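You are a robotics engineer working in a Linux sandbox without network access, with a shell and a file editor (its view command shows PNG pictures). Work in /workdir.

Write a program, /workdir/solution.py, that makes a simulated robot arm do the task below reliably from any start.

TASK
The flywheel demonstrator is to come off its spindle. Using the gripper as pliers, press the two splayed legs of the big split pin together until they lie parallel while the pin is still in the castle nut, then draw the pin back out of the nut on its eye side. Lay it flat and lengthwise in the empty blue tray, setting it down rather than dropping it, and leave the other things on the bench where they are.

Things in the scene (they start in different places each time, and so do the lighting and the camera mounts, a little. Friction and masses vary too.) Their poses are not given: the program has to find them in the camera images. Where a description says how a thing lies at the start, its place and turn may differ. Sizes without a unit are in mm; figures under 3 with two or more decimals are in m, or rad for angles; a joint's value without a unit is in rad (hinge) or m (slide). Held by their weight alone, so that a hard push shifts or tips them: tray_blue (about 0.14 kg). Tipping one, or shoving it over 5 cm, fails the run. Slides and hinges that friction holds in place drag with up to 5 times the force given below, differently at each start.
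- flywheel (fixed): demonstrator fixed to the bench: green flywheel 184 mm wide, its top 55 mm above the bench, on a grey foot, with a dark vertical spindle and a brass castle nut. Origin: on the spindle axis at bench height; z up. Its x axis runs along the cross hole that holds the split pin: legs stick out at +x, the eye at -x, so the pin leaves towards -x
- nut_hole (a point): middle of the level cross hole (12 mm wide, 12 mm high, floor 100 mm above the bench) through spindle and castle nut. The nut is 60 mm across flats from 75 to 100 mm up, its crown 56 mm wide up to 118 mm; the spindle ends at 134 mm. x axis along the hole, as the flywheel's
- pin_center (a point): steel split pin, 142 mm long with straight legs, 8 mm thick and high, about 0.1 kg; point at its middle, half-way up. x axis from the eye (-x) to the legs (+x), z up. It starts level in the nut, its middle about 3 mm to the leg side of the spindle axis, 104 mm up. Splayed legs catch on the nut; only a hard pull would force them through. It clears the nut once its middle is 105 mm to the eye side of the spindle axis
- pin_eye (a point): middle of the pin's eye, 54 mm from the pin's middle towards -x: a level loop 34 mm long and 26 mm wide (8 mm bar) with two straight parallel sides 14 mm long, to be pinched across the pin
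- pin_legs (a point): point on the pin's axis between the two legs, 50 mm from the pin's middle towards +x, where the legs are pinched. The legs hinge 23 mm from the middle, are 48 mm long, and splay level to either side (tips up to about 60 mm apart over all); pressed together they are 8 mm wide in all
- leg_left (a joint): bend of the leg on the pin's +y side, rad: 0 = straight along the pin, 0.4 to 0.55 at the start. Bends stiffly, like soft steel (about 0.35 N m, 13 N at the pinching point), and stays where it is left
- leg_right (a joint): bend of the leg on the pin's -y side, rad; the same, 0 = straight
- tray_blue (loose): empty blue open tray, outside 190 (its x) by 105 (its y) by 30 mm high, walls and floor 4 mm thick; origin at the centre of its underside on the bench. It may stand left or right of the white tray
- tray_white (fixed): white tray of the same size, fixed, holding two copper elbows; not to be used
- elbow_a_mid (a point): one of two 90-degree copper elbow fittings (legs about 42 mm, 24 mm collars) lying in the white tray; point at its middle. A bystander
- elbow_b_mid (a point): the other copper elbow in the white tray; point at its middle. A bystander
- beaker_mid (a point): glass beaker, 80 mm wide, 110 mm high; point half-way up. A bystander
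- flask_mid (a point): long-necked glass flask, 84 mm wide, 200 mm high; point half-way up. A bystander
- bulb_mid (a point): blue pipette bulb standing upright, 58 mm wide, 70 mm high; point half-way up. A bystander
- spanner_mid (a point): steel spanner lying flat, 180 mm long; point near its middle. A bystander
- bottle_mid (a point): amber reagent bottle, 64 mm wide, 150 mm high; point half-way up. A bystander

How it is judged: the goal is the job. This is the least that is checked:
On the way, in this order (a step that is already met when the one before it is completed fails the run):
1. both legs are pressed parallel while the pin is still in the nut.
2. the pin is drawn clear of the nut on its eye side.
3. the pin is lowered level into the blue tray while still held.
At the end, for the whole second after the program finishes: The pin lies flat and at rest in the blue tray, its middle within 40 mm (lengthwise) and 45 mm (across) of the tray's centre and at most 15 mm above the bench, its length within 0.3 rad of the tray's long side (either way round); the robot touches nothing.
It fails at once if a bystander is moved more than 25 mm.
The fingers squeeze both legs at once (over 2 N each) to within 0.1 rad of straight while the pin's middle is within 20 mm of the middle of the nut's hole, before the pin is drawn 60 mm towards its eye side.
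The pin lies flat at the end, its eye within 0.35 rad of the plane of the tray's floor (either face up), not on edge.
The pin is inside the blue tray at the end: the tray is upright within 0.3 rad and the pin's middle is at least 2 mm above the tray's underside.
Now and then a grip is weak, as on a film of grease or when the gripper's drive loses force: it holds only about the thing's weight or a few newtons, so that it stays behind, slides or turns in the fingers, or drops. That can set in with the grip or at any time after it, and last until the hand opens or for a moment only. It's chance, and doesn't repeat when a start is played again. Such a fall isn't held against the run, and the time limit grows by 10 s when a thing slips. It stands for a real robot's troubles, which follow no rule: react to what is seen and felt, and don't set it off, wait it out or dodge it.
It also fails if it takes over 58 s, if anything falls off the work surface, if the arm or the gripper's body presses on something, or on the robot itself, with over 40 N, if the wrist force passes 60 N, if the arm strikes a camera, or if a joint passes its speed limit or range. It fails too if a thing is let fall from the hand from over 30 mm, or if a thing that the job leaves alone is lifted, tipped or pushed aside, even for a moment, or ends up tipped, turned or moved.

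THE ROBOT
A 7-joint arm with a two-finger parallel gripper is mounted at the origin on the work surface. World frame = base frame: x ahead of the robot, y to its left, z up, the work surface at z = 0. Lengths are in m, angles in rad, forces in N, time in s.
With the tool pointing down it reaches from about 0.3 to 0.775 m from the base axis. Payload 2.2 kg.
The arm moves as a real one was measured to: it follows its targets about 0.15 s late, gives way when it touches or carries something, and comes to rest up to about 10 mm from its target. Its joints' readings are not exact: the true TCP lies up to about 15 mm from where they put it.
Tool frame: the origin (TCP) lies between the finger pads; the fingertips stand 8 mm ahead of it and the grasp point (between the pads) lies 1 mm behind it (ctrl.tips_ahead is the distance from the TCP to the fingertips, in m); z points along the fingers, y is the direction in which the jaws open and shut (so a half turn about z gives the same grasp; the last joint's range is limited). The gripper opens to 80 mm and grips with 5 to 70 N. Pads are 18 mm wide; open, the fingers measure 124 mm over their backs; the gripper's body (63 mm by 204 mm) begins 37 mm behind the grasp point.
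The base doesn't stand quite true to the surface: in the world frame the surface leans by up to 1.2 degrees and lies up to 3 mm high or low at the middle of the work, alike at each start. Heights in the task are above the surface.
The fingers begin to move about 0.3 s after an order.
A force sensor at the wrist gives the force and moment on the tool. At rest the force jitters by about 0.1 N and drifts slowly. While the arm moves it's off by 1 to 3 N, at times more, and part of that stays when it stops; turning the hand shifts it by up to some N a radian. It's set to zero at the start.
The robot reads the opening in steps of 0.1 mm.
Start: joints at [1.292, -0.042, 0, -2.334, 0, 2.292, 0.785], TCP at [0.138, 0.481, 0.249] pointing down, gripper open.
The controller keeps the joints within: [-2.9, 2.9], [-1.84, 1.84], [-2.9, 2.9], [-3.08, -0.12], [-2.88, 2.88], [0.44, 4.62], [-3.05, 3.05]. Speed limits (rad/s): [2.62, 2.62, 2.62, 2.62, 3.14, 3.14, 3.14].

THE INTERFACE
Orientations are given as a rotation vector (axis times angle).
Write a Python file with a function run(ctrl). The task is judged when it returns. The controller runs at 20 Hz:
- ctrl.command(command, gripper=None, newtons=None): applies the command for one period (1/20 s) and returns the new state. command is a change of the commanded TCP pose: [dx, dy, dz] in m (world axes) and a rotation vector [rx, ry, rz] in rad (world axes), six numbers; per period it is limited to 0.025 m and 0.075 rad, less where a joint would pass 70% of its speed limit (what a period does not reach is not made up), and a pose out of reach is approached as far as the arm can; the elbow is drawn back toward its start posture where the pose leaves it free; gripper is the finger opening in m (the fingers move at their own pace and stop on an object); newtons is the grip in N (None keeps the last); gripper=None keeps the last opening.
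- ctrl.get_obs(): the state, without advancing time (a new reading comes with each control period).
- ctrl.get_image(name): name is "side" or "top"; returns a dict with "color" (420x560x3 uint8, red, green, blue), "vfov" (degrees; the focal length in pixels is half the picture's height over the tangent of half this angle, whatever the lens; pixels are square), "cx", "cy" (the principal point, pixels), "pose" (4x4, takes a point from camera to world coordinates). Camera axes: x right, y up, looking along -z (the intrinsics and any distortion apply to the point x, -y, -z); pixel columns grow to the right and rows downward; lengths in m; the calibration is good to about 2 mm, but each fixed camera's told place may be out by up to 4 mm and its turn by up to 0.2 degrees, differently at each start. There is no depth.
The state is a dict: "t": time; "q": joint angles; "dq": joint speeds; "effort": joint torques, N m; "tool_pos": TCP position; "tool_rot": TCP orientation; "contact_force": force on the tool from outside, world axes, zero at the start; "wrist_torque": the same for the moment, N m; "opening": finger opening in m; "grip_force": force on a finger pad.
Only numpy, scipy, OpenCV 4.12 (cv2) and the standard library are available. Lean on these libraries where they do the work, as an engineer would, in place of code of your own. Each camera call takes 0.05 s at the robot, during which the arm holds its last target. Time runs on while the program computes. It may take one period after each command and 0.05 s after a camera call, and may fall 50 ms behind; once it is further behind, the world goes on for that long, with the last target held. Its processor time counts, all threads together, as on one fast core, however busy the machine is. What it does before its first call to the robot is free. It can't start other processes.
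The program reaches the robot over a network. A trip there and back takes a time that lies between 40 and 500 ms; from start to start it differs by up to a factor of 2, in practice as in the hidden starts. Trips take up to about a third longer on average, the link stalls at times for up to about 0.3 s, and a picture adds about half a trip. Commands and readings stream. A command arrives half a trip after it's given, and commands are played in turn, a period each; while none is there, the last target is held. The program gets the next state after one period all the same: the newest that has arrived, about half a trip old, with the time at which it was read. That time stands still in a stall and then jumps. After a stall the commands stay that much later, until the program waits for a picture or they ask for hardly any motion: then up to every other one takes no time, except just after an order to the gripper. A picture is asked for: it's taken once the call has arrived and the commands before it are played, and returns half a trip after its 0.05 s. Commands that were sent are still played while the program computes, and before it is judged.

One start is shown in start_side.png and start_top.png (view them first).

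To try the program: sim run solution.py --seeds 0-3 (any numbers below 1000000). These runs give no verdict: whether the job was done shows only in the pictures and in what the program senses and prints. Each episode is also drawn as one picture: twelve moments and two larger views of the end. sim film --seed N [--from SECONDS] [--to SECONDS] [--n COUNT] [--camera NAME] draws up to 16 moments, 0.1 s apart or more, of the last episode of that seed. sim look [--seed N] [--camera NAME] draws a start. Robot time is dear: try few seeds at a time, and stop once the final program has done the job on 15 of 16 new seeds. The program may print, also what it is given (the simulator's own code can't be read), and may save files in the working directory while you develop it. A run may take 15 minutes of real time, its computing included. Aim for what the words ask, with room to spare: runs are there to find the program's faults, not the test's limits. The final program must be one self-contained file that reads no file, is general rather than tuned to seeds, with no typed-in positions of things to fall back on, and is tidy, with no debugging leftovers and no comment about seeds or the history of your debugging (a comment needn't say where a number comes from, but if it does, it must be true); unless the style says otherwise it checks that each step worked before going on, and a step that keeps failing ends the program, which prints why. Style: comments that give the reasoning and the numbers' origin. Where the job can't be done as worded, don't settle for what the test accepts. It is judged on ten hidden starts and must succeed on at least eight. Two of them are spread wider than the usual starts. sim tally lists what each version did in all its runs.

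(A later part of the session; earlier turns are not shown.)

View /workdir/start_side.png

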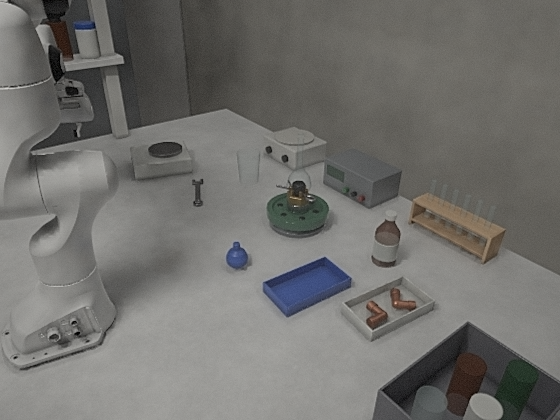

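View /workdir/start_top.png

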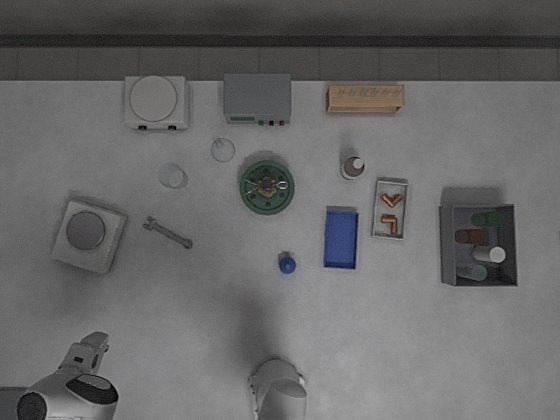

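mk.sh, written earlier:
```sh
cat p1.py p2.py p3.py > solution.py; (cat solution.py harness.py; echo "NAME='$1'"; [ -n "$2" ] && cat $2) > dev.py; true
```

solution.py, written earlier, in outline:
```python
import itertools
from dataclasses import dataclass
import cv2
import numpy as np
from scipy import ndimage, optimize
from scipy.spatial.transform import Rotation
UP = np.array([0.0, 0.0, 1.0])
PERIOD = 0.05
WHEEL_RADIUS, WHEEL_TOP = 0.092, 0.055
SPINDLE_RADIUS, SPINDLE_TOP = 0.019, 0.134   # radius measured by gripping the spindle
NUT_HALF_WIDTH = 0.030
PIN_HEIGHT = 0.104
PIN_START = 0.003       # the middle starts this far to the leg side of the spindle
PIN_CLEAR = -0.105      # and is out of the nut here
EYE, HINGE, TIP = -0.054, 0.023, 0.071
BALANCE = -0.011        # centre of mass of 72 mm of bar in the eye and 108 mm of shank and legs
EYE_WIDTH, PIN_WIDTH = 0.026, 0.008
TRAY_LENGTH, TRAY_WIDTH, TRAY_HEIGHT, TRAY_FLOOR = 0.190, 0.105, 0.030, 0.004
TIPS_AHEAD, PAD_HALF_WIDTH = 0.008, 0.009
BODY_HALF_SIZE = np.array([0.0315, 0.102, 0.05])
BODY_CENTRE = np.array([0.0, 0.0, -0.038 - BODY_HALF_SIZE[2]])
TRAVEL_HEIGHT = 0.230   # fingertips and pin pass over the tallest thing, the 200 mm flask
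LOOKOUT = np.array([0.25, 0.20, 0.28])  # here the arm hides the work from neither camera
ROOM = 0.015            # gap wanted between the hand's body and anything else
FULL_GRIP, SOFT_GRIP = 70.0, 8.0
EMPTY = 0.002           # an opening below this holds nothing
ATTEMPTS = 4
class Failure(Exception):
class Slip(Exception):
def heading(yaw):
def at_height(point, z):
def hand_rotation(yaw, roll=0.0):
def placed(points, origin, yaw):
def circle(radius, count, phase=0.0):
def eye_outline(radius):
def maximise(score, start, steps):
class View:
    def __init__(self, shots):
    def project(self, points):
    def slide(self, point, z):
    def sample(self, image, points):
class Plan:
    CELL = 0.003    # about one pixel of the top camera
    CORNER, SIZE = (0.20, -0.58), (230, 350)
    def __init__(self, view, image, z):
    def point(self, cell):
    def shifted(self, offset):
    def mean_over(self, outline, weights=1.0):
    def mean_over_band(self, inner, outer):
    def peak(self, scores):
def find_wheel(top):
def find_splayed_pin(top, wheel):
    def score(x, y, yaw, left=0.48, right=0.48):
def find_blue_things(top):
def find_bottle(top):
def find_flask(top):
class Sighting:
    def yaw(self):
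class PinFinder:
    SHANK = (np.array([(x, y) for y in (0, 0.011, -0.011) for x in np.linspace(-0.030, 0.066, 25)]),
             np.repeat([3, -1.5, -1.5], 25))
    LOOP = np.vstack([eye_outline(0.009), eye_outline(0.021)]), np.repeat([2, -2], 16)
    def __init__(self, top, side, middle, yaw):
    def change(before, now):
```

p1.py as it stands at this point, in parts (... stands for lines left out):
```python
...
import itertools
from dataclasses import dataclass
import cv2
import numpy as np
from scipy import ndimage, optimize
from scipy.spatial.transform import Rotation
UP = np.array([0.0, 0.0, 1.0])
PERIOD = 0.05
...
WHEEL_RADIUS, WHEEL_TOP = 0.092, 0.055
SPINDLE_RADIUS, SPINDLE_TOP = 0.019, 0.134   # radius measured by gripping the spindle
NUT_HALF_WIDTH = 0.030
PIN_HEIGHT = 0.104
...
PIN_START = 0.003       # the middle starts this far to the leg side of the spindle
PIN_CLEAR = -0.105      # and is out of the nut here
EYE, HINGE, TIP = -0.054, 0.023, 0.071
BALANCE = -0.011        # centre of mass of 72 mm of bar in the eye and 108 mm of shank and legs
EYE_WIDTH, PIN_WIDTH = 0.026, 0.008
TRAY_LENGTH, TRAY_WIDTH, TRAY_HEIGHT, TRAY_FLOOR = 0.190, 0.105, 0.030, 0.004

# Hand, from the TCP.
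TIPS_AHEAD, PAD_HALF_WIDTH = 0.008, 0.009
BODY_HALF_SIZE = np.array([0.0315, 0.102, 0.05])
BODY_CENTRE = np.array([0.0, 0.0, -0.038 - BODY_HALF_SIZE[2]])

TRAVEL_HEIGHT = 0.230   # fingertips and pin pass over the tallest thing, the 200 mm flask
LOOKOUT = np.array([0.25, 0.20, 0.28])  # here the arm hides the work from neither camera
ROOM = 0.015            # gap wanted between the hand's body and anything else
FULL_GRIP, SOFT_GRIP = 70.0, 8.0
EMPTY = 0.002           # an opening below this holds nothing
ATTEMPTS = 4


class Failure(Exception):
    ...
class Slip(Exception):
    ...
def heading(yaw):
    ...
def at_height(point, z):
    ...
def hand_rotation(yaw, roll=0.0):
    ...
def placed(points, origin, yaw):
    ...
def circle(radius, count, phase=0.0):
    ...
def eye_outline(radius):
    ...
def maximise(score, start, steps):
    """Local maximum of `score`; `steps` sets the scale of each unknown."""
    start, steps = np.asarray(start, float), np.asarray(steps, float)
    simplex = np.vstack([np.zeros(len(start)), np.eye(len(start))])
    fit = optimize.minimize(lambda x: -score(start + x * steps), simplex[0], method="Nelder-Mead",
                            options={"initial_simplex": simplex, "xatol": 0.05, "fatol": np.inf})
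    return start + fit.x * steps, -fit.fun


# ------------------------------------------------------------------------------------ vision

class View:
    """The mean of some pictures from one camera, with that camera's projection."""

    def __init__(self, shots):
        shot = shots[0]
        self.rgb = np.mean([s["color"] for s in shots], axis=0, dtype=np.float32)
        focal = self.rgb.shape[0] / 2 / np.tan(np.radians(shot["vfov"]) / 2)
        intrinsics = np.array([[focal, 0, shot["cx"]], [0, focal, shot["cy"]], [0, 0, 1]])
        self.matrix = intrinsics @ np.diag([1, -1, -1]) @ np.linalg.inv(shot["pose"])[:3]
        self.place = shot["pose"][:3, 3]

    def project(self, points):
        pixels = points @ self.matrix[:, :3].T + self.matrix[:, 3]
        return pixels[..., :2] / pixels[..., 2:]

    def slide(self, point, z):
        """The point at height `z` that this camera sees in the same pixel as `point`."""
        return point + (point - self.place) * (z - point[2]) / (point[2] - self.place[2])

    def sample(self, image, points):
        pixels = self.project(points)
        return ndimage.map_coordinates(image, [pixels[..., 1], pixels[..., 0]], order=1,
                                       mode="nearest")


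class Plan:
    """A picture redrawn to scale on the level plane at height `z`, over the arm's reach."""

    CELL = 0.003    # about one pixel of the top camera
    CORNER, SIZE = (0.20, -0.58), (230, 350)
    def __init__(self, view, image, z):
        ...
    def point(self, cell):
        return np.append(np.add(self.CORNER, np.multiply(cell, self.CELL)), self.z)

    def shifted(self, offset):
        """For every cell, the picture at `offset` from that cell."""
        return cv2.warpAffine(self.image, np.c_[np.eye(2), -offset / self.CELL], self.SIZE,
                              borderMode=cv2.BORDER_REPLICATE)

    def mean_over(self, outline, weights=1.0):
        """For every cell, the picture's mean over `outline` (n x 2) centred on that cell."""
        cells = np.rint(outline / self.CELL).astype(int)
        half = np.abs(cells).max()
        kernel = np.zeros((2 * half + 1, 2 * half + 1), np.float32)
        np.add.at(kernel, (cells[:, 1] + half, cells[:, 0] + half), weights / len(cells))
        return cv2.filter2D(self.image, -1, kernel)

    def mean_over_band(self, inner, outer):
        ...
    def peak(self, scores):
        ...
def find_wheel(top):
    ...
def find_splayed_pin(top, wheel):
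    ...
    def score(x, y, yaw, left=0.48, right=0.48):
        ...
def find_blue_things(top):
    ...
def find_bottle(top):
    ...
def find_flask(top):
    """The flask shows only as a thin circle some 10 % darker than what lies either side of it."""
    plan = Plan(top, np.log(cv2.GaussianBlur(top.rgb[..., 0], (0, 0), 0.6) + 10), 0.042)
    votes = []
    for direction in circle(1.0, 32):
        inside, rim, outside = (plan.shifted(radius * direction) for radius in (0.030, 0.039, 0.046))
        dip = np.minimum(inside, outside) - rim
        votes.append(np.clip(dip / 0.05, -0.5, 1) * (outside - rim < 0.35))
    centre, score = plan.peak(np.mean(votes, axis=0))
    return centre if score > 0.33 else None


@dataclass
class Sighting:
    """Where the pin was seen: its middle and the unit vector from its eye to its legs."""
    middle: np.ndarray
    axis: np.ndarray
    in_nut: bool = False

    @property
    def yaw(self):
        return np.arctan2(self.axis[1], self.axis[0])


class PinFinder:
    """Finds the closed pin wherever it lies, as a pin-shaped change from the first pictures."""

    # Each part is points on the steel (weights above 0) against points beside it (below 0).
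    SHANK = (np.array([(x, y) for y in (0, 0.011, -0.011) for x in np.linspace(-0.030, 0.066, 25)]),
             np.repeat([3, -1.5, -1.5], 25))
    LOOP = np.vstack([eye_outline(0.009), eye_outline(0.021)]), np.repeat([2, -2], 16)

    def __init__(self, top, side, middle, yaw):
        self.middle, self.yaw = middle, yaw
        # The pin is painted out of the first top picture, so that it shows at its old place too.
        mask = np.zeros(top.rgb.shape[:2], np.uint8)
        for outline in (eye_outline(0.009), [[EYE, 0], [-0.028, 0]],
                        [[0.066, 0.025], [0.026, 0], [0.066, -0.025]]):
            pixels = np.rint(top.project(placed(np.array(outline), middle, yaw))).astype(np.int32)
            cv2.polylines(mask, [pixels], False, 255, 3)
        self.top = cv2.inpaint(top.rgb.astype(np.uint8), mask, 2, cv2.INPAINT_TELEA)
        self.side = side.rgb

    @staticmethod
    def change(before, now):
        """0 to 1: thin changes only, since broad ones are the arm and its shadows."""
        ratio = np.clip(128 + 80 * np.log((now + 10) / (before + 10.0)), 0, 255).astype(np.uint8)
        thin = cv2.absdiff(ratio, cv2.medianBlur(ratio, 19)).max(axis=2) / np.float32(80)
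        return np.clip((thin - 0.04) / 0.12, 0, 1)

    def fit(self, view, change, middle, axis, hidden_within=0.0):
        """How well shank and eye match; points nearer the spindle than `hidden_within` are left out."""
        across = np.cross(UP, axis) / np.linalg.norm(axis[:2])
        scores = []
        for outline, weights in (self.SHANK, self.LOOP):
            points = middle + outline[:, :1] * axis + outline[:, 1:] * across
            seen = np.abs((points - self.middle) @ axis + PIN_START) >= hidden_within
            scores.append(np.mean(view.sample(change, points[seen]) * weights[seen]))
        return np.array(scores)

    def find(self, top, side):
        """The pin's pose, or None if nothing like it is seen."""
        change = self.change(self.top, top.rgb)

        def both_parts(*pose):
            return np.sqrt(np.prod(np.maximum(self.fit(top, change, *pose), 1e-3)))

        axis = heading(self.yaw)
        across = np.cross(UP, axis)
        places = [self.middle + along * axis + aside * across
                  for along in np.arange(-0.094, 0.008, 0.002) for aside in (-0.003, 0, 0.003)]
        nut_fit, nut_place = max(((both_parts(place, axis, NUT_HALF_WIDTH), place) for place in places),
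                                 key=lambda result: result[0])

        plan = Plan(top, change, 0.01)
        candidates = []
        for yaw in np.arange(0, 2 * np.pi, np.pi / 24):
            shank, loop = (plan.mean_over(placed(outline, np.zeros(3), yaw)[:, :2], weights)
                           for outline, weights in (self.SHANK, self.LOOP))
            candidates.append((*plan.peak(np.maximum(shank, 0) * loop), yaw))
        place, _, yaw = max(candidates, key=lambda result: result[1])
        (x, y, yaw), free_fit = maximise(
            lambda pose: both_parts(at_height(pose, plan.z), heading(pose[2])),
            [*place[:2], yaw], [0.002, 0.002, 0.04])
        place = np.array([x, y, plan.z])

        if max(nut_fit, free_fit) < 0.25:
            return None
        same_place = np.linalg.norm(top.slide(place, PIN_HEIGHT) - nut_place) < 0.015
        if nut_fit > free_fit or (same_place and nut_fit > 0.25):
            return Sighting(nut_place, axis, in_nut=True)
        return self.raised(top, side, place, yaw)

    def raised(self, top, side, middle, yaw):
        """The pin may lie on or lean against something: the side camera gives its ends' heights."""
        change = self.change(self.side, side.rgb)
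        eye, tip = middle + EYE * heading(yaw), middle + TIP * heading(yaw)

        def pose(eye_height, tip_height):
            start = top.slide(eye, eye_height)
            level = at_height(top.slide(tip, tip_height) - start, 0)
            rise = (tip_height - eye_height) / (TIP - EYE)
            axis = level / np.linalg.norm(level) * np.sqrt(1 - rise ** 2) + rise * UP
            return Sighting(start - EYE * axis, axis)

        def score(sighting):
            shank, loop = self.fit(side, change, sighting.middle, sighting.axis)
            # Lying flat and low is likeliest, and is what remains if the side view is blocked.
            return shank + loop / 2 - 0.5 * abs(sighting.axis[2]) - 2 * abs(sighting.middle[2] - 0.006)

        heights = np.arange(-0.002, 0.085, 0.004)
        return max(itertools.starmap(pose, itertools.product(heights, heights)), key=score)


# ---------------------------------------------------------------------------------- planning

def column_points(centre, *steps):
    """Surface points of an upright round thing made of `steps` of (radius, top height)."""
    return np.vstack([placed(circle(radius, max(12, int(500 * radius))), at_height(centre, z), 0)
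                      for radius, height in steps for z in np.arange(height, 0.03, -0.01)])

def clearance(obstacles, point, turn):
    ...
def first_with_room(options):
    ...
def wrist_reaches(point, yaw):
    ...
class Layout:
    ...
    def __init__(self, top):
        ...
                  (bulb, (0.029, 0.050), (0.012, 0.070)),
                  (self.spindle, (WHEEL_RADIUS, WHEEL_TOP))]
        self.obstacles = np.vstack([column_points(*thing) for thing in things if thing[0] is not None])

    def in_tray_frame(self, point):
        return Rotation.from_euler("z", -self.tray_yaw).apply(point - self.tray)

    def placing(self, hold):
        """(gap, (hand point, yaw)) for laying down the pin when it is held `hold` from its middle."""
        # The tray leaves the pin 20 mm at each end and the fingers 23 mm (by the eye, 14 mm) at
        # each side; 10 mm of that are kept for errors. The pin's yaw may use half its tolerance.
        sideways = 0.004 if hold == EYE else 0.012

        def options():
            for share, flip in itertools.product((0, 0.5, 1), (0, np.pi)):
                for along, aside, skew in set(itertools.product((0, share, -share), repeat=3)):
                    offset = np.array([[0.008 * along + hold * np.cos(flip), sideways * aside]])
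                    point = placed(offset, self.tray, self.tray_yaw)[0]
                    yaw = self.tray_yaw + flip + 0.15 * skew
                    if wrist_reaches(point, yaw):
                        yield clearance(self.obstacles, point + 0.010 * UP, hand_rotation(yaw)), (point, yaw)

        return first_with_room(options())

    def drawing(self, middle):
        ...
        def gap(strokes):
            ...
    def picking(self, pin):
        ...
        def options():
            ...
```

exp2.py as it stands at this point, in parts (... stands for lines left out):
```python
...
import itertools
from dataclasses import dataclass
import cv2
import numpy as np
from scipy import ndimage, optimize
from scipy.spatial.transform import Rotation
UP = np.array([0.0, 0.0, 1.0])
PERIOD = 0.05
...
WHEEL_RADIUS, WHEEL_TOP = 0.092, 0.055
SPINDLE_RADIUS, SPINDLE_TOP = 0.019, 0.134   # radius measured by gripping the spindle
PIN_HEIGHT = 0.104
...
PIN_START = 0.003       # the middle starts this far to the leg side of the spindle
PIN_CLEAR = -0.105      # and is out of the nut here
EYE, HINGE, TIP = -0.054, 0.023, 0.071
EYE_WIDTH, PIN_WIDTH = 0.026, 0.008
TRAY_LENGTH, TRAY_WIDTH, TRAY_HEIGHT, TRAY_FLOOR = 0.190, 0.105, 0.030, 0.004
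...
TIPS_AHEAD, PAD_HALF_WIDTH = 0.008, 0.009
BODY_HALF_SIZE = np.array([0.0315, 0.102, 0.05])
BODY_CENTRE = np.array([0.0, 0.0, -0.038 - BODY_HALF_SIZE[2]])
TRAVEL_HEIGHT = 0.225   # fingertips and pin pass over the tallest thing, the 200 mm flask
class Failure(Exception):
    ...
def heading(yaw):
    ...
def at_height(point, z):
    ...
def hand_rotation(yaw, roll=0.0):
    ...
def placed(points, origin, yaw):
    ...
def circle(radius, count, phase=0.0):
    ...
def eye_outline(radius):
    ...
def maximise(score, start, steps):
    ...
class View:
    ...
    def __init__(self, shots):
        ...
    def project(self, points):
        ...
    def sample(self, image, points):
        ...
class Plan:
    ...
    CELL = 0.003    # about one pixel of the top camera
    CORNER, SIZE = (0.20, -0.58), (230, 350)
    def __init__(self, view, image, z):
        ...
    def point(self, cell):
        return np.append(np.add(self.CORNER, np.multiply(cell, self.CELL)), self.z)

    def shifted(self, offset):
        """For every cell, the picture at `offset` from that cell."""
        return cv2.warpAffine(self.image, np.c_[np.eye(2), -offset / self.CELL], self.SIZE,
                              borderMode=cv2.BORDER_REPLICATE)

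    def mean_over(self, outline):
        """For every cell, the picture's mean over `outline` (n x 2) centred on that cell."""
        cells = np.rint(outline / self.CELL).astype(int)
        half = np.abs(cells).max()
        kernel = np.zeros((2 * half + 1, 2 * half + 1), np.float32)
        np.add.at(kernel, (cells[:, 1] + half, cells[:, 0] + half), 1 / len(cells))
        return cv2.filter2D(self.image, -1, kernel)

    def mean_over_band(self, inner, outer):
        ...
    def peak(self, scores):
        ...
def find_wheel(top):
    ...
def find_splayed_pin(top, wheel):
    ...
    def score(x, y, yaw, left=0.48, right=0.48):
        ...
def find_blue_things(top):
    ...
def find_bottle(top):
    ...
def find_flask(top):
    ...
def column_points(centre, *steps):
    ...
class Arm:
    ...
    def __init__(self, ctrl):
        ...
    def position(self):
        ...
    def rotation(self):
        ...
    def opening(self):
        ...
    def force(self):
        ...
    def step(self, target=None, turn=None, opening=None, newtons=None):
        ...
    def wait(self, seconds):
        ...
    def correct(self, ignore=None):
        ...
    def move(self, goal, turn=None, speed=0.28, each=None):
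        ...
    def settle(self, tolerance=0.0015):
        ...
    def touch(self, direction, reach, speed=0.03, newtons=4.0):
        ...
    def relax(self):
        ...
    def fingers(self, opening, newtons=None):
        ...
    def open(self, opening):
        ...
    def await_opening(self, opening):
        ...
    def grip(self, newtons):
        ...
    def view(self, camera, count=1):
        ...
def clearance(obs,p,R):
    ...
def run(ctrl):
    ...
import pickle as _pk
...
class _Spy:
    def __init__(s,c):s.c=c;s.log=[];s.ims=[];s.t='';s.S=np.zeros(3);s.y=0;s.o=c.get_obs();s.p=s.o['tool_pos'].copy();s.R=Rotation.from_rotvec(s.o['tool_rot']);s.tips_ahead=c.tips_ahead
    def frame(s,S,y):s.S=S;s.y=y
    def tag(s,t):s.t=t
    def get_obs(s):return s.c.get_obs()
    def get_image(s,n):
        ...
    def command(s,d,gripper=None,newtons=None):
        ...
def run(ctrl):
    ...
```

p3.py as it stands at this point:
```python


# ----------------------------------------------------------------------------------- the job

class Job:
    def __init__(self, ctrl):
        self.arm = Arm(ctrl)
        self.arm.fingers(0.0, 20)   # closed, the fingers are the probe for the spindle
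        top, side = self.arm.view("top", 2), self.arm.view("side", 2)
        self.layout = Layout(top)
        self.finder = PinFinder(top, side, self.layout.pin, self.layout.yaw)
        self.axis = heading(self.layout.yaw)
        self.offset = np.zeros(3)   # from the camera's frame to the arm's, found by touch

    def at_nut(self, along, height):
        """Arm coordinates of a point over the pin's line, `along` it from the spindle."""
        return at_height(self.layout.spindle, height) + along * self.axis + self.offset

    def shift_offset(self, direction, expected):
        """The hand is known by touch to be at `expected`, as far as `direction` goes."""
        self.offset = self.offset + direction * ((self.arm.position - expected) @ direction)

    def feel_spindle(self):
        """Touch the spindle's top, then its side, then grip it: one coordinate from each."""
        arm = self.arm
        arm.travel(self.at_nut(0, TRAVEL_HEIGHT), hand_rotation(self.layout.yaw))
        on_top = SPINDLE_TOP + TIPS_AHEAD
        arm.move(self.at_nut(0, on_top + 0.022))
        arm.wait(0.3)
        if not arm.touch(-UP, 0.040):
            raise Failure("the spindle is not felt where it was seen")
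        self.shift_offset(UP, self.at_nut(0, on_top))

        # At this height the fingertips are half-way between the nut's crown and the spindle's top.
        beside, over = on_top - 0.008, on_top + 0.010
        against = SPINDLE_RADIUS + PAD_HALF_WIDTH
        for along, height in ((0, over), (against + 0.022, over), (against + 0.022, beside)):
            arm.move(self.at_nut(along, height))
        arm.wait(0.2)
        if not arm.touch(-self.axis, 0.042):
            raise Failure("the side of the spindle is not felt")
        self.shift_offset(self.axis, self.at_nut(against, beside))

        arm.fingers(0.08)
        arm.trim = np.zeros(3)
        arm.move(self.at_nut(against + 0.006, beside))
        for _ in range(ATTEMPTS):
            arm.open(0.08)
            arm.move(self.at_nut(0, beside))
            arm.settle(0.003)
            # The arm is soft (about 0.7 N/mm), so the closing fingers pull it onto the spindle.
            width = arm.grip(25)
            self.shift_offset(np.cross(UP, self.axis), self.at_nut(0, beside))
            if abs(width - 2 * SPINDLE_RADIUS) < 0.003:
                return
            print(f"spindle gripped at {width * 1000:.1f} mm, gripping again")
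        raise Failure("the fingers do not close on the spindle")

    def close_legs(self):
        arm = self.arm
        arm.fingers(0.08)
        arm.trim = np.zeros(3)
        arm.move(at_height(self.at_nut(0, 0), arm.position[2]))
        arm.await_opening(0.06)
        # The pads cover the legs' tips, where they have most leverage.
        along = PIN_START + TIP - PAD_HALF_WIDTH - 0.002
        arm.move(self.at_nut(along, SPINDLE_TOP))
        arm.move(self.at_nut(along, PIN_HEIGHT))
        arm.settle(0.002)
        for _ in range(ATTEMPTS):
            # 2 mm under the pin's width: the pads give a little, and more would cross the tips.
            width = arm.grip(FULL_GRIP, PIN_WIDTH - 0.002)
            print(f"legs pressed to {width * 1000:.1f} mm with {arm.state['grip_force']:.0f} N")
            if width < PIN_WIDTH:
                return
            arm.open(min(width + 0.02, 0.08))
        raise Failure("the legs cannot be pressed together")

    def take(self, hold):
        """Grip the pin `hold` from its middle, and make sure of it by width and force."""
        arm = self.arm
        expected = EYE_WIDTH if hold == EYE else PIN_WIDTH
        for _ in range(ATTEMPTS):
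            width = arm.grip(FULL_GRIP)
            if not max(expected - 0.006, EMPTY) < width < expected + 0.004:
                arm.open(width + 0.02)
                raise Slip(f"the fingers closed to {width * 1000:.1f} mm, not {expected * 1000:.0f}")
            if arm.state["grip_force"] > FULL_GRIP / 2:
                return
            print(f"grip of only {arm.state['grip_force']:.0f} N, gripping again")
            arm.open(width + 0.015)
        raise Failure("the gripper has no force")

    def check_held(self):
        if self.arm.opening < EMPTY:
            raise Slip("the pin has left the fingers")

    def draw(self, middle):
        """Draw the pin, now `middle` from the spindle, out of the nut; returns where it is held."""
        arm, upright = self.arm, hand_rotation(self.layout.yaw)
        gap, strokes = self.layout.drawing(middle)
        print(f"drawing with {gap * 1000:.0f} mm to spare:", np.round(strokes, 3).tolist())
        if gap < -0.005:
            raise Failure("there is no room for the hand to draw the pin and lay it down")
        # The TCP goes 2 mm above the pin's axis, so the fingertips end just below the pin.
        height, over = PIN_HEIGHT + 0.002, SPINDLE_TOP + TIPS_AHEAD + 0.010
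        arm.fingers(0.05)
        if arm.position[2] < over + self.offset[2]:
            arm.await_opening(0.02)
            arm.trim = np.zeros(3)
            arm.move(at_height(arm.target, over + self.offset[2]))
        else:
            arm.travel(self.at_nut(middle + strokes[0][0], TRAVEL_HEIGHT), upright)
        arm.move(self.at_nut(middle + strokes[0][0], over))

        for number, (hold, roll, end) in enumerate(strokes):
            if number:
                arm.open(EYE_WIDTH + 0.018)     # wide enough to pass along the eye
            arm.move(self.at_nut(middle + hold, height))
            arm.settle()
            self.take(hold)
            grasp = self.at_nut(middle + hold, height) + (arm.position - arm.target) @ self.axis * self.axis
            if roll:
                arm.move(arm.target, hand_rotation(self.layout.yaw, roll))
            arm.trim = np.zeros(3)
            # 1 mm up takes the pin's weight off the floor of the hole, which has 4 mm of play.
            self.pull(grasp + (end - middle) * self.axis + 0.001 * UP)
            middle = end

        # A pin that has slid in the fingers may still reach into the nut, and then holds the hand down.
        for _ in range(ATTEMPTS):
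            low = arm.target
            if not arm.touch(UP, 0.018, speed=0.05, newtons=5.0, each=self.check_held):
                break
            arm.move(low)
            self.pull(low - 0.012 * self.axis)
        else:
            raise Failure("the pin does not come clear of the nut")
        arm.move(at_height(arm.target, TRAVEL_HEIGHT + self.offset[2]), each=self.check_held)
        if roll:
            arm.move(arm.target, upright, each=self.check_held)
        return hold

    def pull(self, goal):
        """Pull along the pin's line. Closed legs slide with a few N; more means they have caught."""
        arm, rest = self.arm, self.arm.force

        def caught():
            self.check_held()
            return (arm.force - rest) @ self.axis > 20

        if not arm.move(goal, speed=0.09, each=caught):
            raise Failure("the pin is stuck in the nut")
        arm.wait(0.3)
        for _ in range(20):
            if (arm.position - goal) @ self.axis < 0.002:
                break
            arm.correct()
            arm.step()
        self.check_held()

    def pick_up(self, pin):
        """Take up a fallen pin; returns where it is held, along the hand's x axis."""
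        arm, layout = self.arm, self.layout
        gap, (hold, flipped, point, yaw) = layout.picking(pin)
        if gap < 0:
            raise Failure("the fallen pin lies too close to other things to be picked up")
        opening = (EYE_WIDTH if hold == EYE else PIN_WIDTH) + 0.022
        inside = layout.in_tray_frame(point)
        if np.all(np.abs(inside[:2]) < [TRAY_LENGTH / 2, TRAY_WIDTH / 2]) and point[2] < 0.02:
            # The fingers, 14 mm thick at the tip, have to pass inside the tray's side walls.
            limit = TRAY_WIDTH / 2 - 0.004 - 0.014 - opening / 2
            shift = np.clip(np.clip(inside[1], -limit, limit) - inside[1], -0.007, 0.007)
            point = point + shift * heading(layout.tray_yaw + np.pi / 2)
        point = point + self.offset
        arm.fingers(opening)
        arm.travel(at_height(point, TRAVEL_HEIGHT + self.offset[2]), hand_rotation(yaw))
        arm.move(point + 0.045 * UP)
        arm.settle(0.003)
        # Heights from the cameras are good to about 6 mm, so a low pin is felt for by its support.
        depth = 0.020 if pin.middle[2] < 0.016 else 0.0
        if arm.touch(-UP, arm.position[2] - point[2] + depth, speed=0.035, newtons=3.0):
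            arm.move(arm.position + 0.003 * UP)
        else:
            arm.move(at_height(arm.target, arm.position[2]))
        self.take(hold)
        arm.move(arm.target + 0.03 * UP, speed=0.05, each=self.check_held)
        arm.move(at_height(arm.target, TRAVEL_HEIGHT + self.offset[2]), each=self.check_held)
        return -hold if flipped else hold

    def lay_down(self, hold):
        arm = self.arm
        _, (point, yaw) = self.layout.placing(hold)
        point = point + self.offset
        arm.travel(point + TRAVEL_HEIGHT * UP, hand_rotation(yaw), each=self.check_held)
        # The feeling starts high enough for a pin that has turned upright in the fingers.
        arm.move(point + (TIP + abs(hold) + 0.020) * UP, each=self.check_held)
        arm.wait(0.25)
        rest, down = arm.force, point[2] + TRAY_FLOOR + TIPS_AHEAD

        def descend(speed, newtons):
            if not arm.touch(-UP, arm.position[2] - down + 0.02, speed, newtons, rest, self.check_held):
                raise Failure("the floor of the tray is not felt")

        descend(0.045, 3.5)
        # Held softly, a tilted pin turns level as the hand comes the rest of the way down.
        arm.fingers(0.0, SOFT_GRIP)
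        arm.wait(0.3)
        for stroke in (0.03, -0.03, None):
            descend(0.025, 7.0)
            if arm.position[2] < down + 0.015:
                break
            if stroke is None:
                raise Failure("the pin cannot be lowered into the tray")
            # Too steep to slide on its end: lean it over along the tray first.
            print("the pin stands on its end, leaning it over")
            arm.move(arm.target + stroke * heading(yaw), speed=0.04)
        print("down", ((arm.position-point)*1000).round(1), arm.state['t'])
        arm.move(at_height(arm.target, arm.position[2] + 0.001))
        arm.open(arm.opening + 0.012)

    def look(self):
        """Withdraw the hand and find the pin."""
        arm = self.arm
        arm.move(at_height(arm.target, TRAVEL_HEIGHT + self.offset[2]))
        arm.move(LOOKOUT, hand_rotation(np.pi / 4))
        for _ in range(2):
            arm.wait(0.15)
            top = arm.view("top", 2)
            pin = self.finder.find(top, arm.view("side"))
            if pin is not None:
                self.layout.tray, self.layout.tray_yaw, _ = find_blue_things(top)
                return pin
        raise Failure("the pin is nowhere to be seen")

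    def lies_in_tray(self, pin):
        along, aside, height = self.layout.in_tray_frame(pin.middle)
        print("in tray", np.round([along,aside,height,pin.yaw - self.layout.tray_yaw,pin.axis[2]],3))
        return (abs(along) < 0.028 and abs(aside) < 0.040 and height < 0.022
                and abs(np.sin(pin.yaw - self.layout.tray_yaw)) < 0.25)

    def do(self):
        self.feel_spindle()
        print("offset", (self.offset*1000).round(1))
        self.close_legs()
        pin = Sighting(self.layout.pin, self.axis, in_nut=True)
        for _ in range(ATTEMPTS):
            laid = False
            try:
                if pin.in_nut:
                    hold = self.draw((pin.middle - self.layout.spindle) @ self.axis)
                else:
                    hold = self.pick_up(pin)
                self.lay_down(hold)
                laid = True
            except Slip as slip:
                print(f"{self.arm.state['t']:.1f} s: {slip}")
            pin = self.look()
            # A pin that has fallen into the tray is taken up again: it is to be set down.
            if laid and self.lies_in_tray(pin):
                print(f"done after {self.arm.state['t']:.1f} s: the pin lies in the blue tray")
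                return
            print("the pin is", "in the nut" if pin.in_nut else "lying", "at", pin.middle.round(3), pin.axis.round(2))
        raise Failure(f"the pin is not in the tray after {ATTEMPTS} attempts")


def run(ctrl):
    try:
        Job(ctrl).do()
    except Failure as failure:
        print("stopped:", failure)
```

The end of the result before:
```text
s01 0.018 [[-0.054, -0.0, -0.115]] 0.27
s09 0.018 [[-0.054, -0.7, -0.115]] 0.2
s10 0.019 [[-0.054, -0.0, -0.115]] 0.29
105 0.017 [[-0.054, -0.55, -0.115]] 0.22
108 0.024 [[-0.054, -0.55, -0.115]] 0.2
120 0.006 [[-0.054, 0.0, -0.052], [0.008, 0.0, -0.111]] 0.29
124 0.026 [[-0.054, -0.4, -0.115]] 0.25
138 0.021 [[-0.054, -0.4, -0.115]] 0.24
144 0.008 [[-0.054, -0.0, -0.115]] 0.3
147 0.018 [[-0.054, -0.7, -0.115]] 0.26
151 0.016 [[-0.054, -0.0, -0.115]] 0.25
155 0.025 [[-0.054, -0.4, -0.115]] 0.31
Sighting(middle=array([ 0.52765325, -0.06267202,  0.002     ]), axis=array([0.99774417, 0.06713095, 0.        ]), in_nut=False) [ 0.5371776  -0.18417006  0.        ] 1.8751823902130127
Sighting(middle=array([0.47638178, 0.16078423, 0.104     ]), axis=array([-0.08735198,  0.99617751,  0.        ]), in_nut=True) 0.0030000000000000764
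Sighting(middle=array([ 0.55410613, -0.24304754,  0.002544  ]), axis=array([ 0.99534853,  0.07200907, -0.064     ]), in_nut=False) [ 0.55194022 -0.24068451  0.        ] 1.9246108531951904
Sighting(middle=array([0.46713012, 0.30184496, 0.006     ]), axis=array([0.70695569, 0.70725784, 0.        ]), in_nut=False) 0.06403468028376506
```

```bash
cd /workdir; python3 - <<'E'
s=open('p1.py').read()
a=s.index('    @staticmethod\n    def change');b=s.index('# ---------------------------------------------------------------------------------- planning')
s=s[:a]+'''    @staticmethod
    def change(before, now):
        """0 to 1: thin marks that are new. Broad changes are the arm and its shadows."""
        def thin(image):
            levels = np.clip(128 + 80 * np.log(image), 0, 255).astype(np.uint8)
            red, green, blue = cv2.split(cv2.absdiff(levels, cv2.medianBlur(levels, 19)))
            return cv2.max(red, cv2.max(green, blue)) / np.float32(80)

        before, now = before + np.float32(10), now + np.float32(10)
        # What was a thin mark before (the spanner, a tray's rim) has only caught other light.
        new = np.minimum(thin(now / before), 2 * thin(now / 100) - thin(before / 100))
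        return np.clip((new - 0.04) / 0.12, 0, 1)

    def fit(self, view, change, middles, axes, hidden_within=0.0):
        """How well shank and eye match at each pose; `hidden_within` of the spindle doesn't count."""
        across = np.cross(UP, axes) / np.linalg.norm(axes[..., :2], axis=-1, keepdims=True)
        scores = []
        for outline, weights in (self.SHANK, self.LOOP):
            points = (middles[..., None, :] + outline[:, :1] * axes[..., None, :]
                      + outline[:, 1:] * across[..., None, :])
            seen = np.abs((points - self.middle) @ heading(self.yaw) + PIN_START) >= hidden_within
            scores.append((view.sample(change, points) * seen) @ weights / seen.sum(axis=-1))
        return np.array(scores)

    def find(self, top, side):
        """The pin's pose, or None if nothing like it is seen."""
        change = self.change(self.top, top.rgb)

        def both_parts(*poses):
            return np.sqrt(np.prod(np.maximum(self.fit(top, change, *poses), 1e-3), axis=0))

        shifts = np.array(list(itertools.product(np.arange(-0.094, 0.008, 0.002), (-0.003, 0, 0.003))))
        places = placed(shifts, self.middle, self.yaw)
        fits = both_parts(places, heading(self.yaw), NUT_HALF_WIDTH)
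        nut_place, nut_fit = places[fits.argmax()], fits.max()

        # Anywhere else: spots the size of the eye first, then a shank in every direction from each.
        plan = Plan(top, change, 0.01)
        spots = plan.mean_over_band(0.006, 0.014) - plan.mean_over_band(0.021, 0.027)
        rows, columns = np.nonzero(spots == ndimage.maximum_filter(spots, 3))
        eyes = np.array([plan.point((columns[i], rows[i])) for i in np.argsort(spots[rows, columns])[-30:]])
        axes = placed(circle(1.0, 120), np.zeros(3), 0)
        places = eyes[:, None] - EYE * axes
        spot, turn = np.unravel_index(both_parts(places, axes).argmax(), places.shape[:2])
        (x, y, yaw), free_fit = maximise(
            lambda pose: both_parts(at_height(pose, plan.z), heading(pose[2])),
            [*places[spot, turn, :2], np.arctan2(axes[turn, 1], axes[turn, 0])], [0.002, 0.002, 0.04])
        place = np.array([x, y, plan.z])
        print("fits", nut_fit, free_fit)

        if max(nut_fit, free_fit) < 0.25:
            return None
        same_place = np.linalg.norm(top.slide(place, PIN_HEIGHT) - nut_place) < 0.015
        if nut_fit > free_fit or (same_place and nut_fit > 0.25):
            return Sighting(nut_place, heading(self.yaw), in_nut=True)
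        return self.raised(top, side, place, yaw)

    def raised(self, top, side, middle, yaw):
        """The pin may lie on or lean against something: the side camera gives its ends' heights."""
        heights = np.array(list(itertools.product(np.arange(-0.002, 0.085, 0.004), repeat=2)))
        eyes = top.slide(middle + EYE * heading(yaw), heights[:, :1])
        level = (top.slide(middle + TIP * heading(yaw), heights[:, 1:]) - eyes) * [1, 1, 0]
        rise = (heights[:, 1:] - heights[:, :1]) / (TIP - EYE)
        axes = level / np.linalg.norm(level, axis=1, keepdims=True) * np.sqrt(1 - rise ** 2) + rise * UP
        middles = eyes - EYE * axes
        shank, loop = self.fit(side, self.change(self.side, side.rgb), middles, axes)
        # Lying flat and low is likeliest, and is what remains if the side view is blocked.
        best = np.argmax(shank + loop / 2 - 0.5 * np.abs(axes[:, 2]) - 2 * np.abs(middles[:, 2] - 0.006))
        return Sighting(middles[best], axes[best])


'''+s[b:]
s=s.replace('''    def mean_over(self, outline, weights=1.0):''','''    def mean_over(self, outline):''').replace("half), weights / len(cells))","half), 1 / len(cells))")
s=s.replace("0.004 if hold == EYE else","0.004 if abs(hold) == -EYE else")
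open('p1.py','w').write(s)
E
sh mk.sh a; python3 - <<'E'
from solution import *
import pickle,glob,time
O=[]
for f in glob.glob('log/e2*'):
    l,S,y,ims=pickle.load(open(f,'rb'));G=lambda t,n:View([i[2] for i in ims if i[:2]==(t,n)])
    L=Layout(G('','top'));F=PinFinder(G('','top'),G('','side'),L.pin,L.yaw);t=time.time()
    print(F.find(G('rel','top'),G('rel','side')),L.tray,time.time()-t);p=F.find(G('toeye','top'),G('rel','side'));print(p,(p.middle-L.spindle)@p.axis)
    O.append(np.hstack([F.change(F.top,G(t,'top').rgb) for t in('rel','toeye')]+[F.change(F.side,G('rel','side').rgb)]))
cv2.imwrite('z.png',(np.vstack(O)*255).astype('u1'))
E
```

View /workdir/z.png

```text
fits 0.2523888711756489 0.7478803864422481
Sighting(middle=array([ 0.52772649, -0.06273254,  0.002     ]), axis=array([0.99788544, 0.06499735, 0.        ]), in_nut=False) [ 0.5371776  -0.18417006  0.        ] 0.23060870170593262
fits 0.7248495683048564 0.5544117908129214
Sighting(middle=array([0.47655648, 0.15879187, 0.104     ]), axis=array([-0.08735198,  0.99617751,  0.        ]), in_nut=True) 0.00100000000000007
fits 0.23798203092816478 0.6308739599378504
Sighting(middle=array([ 0.5542184 , -0.24329319,  0.018     ]), axis=array([0.99976482, 0.02168646, 0.        ]), in_nut=False) [ 0.55194022 -0.24068451  0.        ] 0.15485239028930664
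fits 0.5399190537797685 0.6105172549875324
Sighting(middle=array([0.76039721, 0.40569607, 0.006     ]), axis=array([-0.91833282, -0.39580908,  0.        ]), in_nut=False) -0.2630702220324109
```

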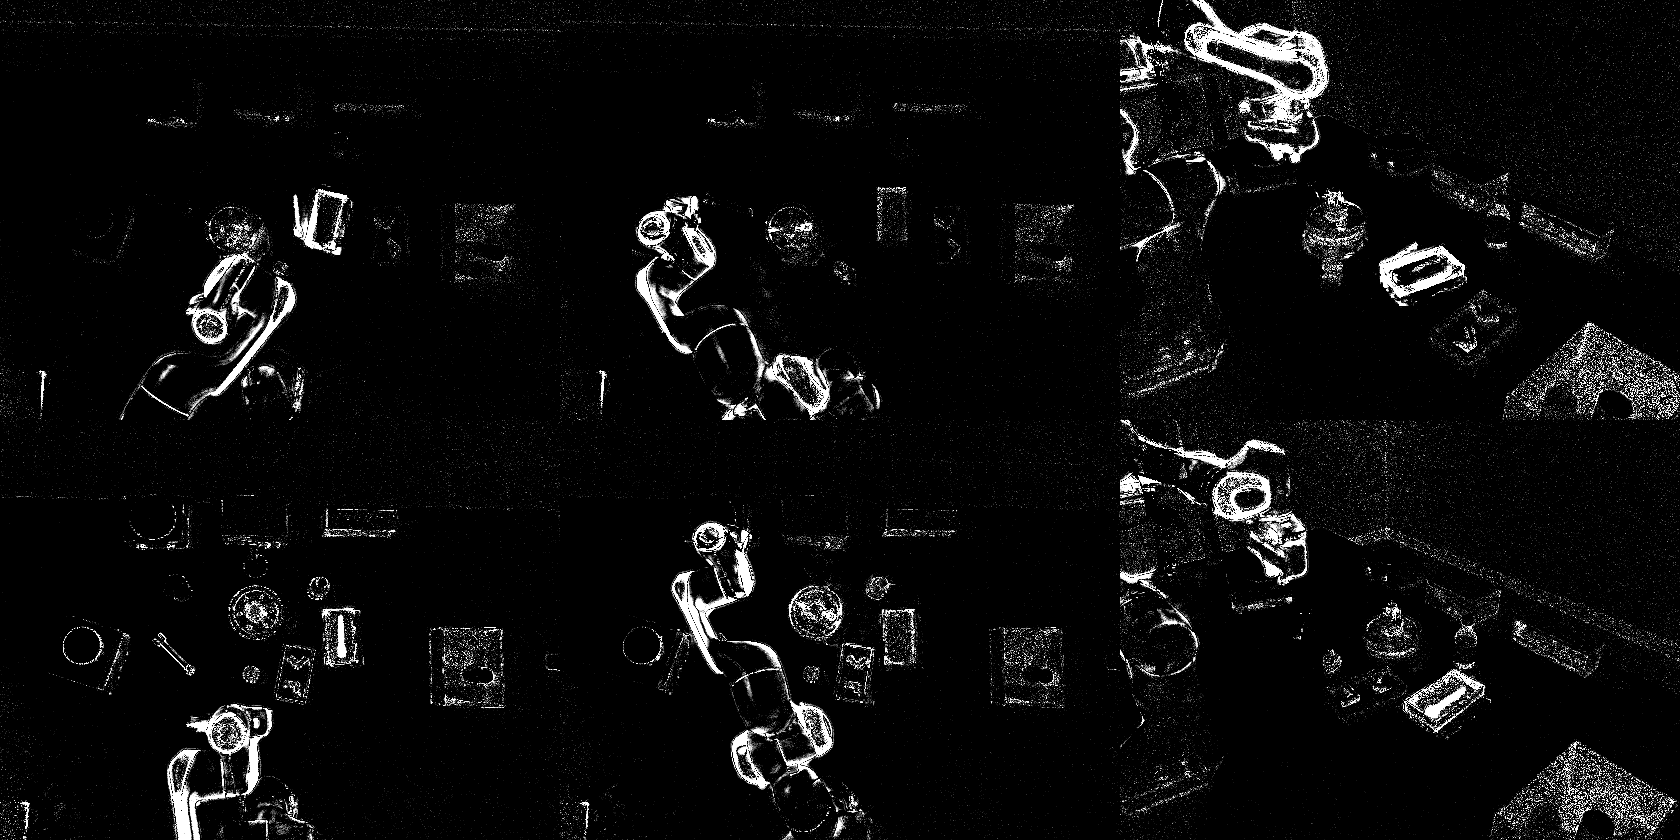

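```bash
cd /workdir; python3 - <<'E'
s=open('p1.py').read()
s=s.replace("before + np.float32(10), now + np.float32(10)","before + np.float32(30), now + np.float32(30)    # keeps dark noise small")
s=s.replace("np.clip((new - 0.04) / 0.12, 0, 1)","np.clip((new - 0.03) / 0.14, 0, 1)")
s=s.replace("CORNER, SIZE = (0.20, -0.58), (230, 350)","CORNER, SIZE = (0.20, -0.58), (230, 350)")
s=s.replace('''        rows, columns = np.nonzero(spots ==''','''        spots[:, :int((NEAREST - plan.CORNER[0]) / plan.CELL)] = -1     # there stands the arm itself
        rows, columns = np.nonzero(spots ==''')
s=s.replace("LOOKOUT = np.array([0.25, 0.20, 0.28])  # here the arm hides the work from neither camera","NEAREST = 0.29          # the hand does not reach down to anything nearer to the base\nLOOKOUT = np.array([0.22, 0.26, 0.28])  # here the arm hides the work from neither camera")
s=s.replace('''    def placing(self''','''    def encloses(self, pin):
        """True if both ends of the pin are within the tray's outline, so that it lies on the floor."""
        ends = self.in_tray_frame(pin.middle + np.outer([-TIP, TIP], pin.axis))
        return np.all(np.abs(ends[:, :2]) < [TRAY_LENGTH / 2, TRAY_WIDTH / 2])

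    def placing(self''')
open('p1.py','w').write(s)
s=open('p3.py').read()
s=s.replace("hand_rotation(np.pi / 4)","hand_rotation(0.3)")
s=s.replace('''        return (abs(along) < 0.028 and abs(aside) < 0.040 and height < 0.022
                and abs(np.sin(pin.yaw - self.layout.tray_yaw)) < 0.25)''','''        return self.layout.encloses(pin) and abs(np.sin(pin.yaw - self.layout.tray_yaw)) < 0.25''')
s=s.replace('''        inside = layout.in_tray_frame(point)
        if np.all(np.abs(inside[:2]) < [TRAY_LENGTH / 2, TRAY_WIDTH / 2]) and point[2] < 0.02:''','''        if layout.encloses(pin):
            inside = layout.in_tray_frame(point)''').replace("0.020 if pin.middle[2] < 0.016 else","0.030 if pin.middle[2] < 0.018 or layout.encloses(pin) else")
open('p3.py','w').write(s)
E
sh mk.sh a; sim run dev.py --seeds 3,9,10,120 2>&1 || sim run dev.py --seeds 9-10
```

```text
seed 3: ran (39.27 s, 0.45 s of it while the program computed)
  peaks (forces smoothed over 0.04 s; joint_speed as a share of its limit): {'wrist_N': 17.87, 'joint_speed': 0.39}
  printed:
    offset [4.  0.8 4.8]
    legs pressed to 6.7 mm with 31 N
    drawing with 77 mm to spare: [[-0.054, 0.0, -0.035], [-0.011, 0.0, -0.115]]
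    grip of only 3 N, gripping again
    down [ 0.8 -0.3 13.9] 33.225
    fits 0.1707986191441129 0.6357643158326133
    in tray [-0.005  0.001  0.004 -0.02  -0.032]
    done after 37.7 s: the pin lies in the blue tray
    /workdir/log/a_0.477_0.158.pkl
seed 9: ran (36.92 s, 0.31 s of it while the program computed)
  peaks (forces smoothed over 0.04 s; joint_speed as a share of its limit): {'wrist_N': 18.77, 'joint_speed': 0.66}
  printed:
    offset [-1.5 -7.4  9.4]
    legs pressed to 6.7 mm with 29 N
    drawing with 18 mm to spare: [[-0.054, -0.7, -0.115]]
    down [ 2.5 -0.9  5.4] 31.5583
    fits 0.07889499252176205 0.6488535591904631
    in tray [-0.005 -0.003  0.008 -0.003  0.032]
    done after 35.5 s: the pin lies in the blue tray
    /workdir/log/a_0.659_0.122.pkl
seed 10: ran (36.86 s, 0.33 s of it while the program computed)
  peaks (forces smoothed over 0.04 s; joint_speed as a share of its limit): {'wrist_N': 14.4, 'joint_speed': 0.51}
  printed:
    offset [ 3.4 -4.   9.7]
    legs pressed to 6.7 mm with 27 N
    drawing with 19 mm to spare: [[-0.054, -0.0, -0.115]]
    down [ 1.2 -0.1  8.4] 29.4833
    fits 0.1224810537383763 0.6622918727310126
    in tray [ 2.100e-02 -1.000e-03  1.000e-02 -3.176e+00  0.000e+00]
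    done after 35.4 s: the pin lies in the blue tray
    /workdir/log/a_0.671_0.149.pkl
seed 120: ran (38.98 s, 0.34 s of it while the program computed)
  peaks (forces smoothed over 0.04 s; joint_speed as a share of its limit): {'wrist_N': 21.72, 'joint_speed': 0.37}
  printed:
    offset [ 2.4 -0.1 10.6]
    legs pressed to 6.8 mm with 31 N
    drawing with 8 mm to spare: [[-0.054, 0.0, -0.052], [0.008, 0.0, -0.111]]
    down [-0.  -0.6  8.8] 32.2167
    fits 0.19479299181923215 0.6216126394832194
    in tray [ 0.006  0.001  0.012 -0.015  0.032]
    done after 37.5 s: the pin lies in the blue tray
    /workdir/log/a_0.705_0.072.pkl
seed 3 drawn, picture: /workdir/pics/film_20_3.png
seed 9 drawn, picture: /workdir/pics/film_20_9.png
seed 10 drawn, picture: /workdir/pics/film_20_10.png
seed 120 drawn, picture: /workdir/pics/film_20_120.png
4 run
```

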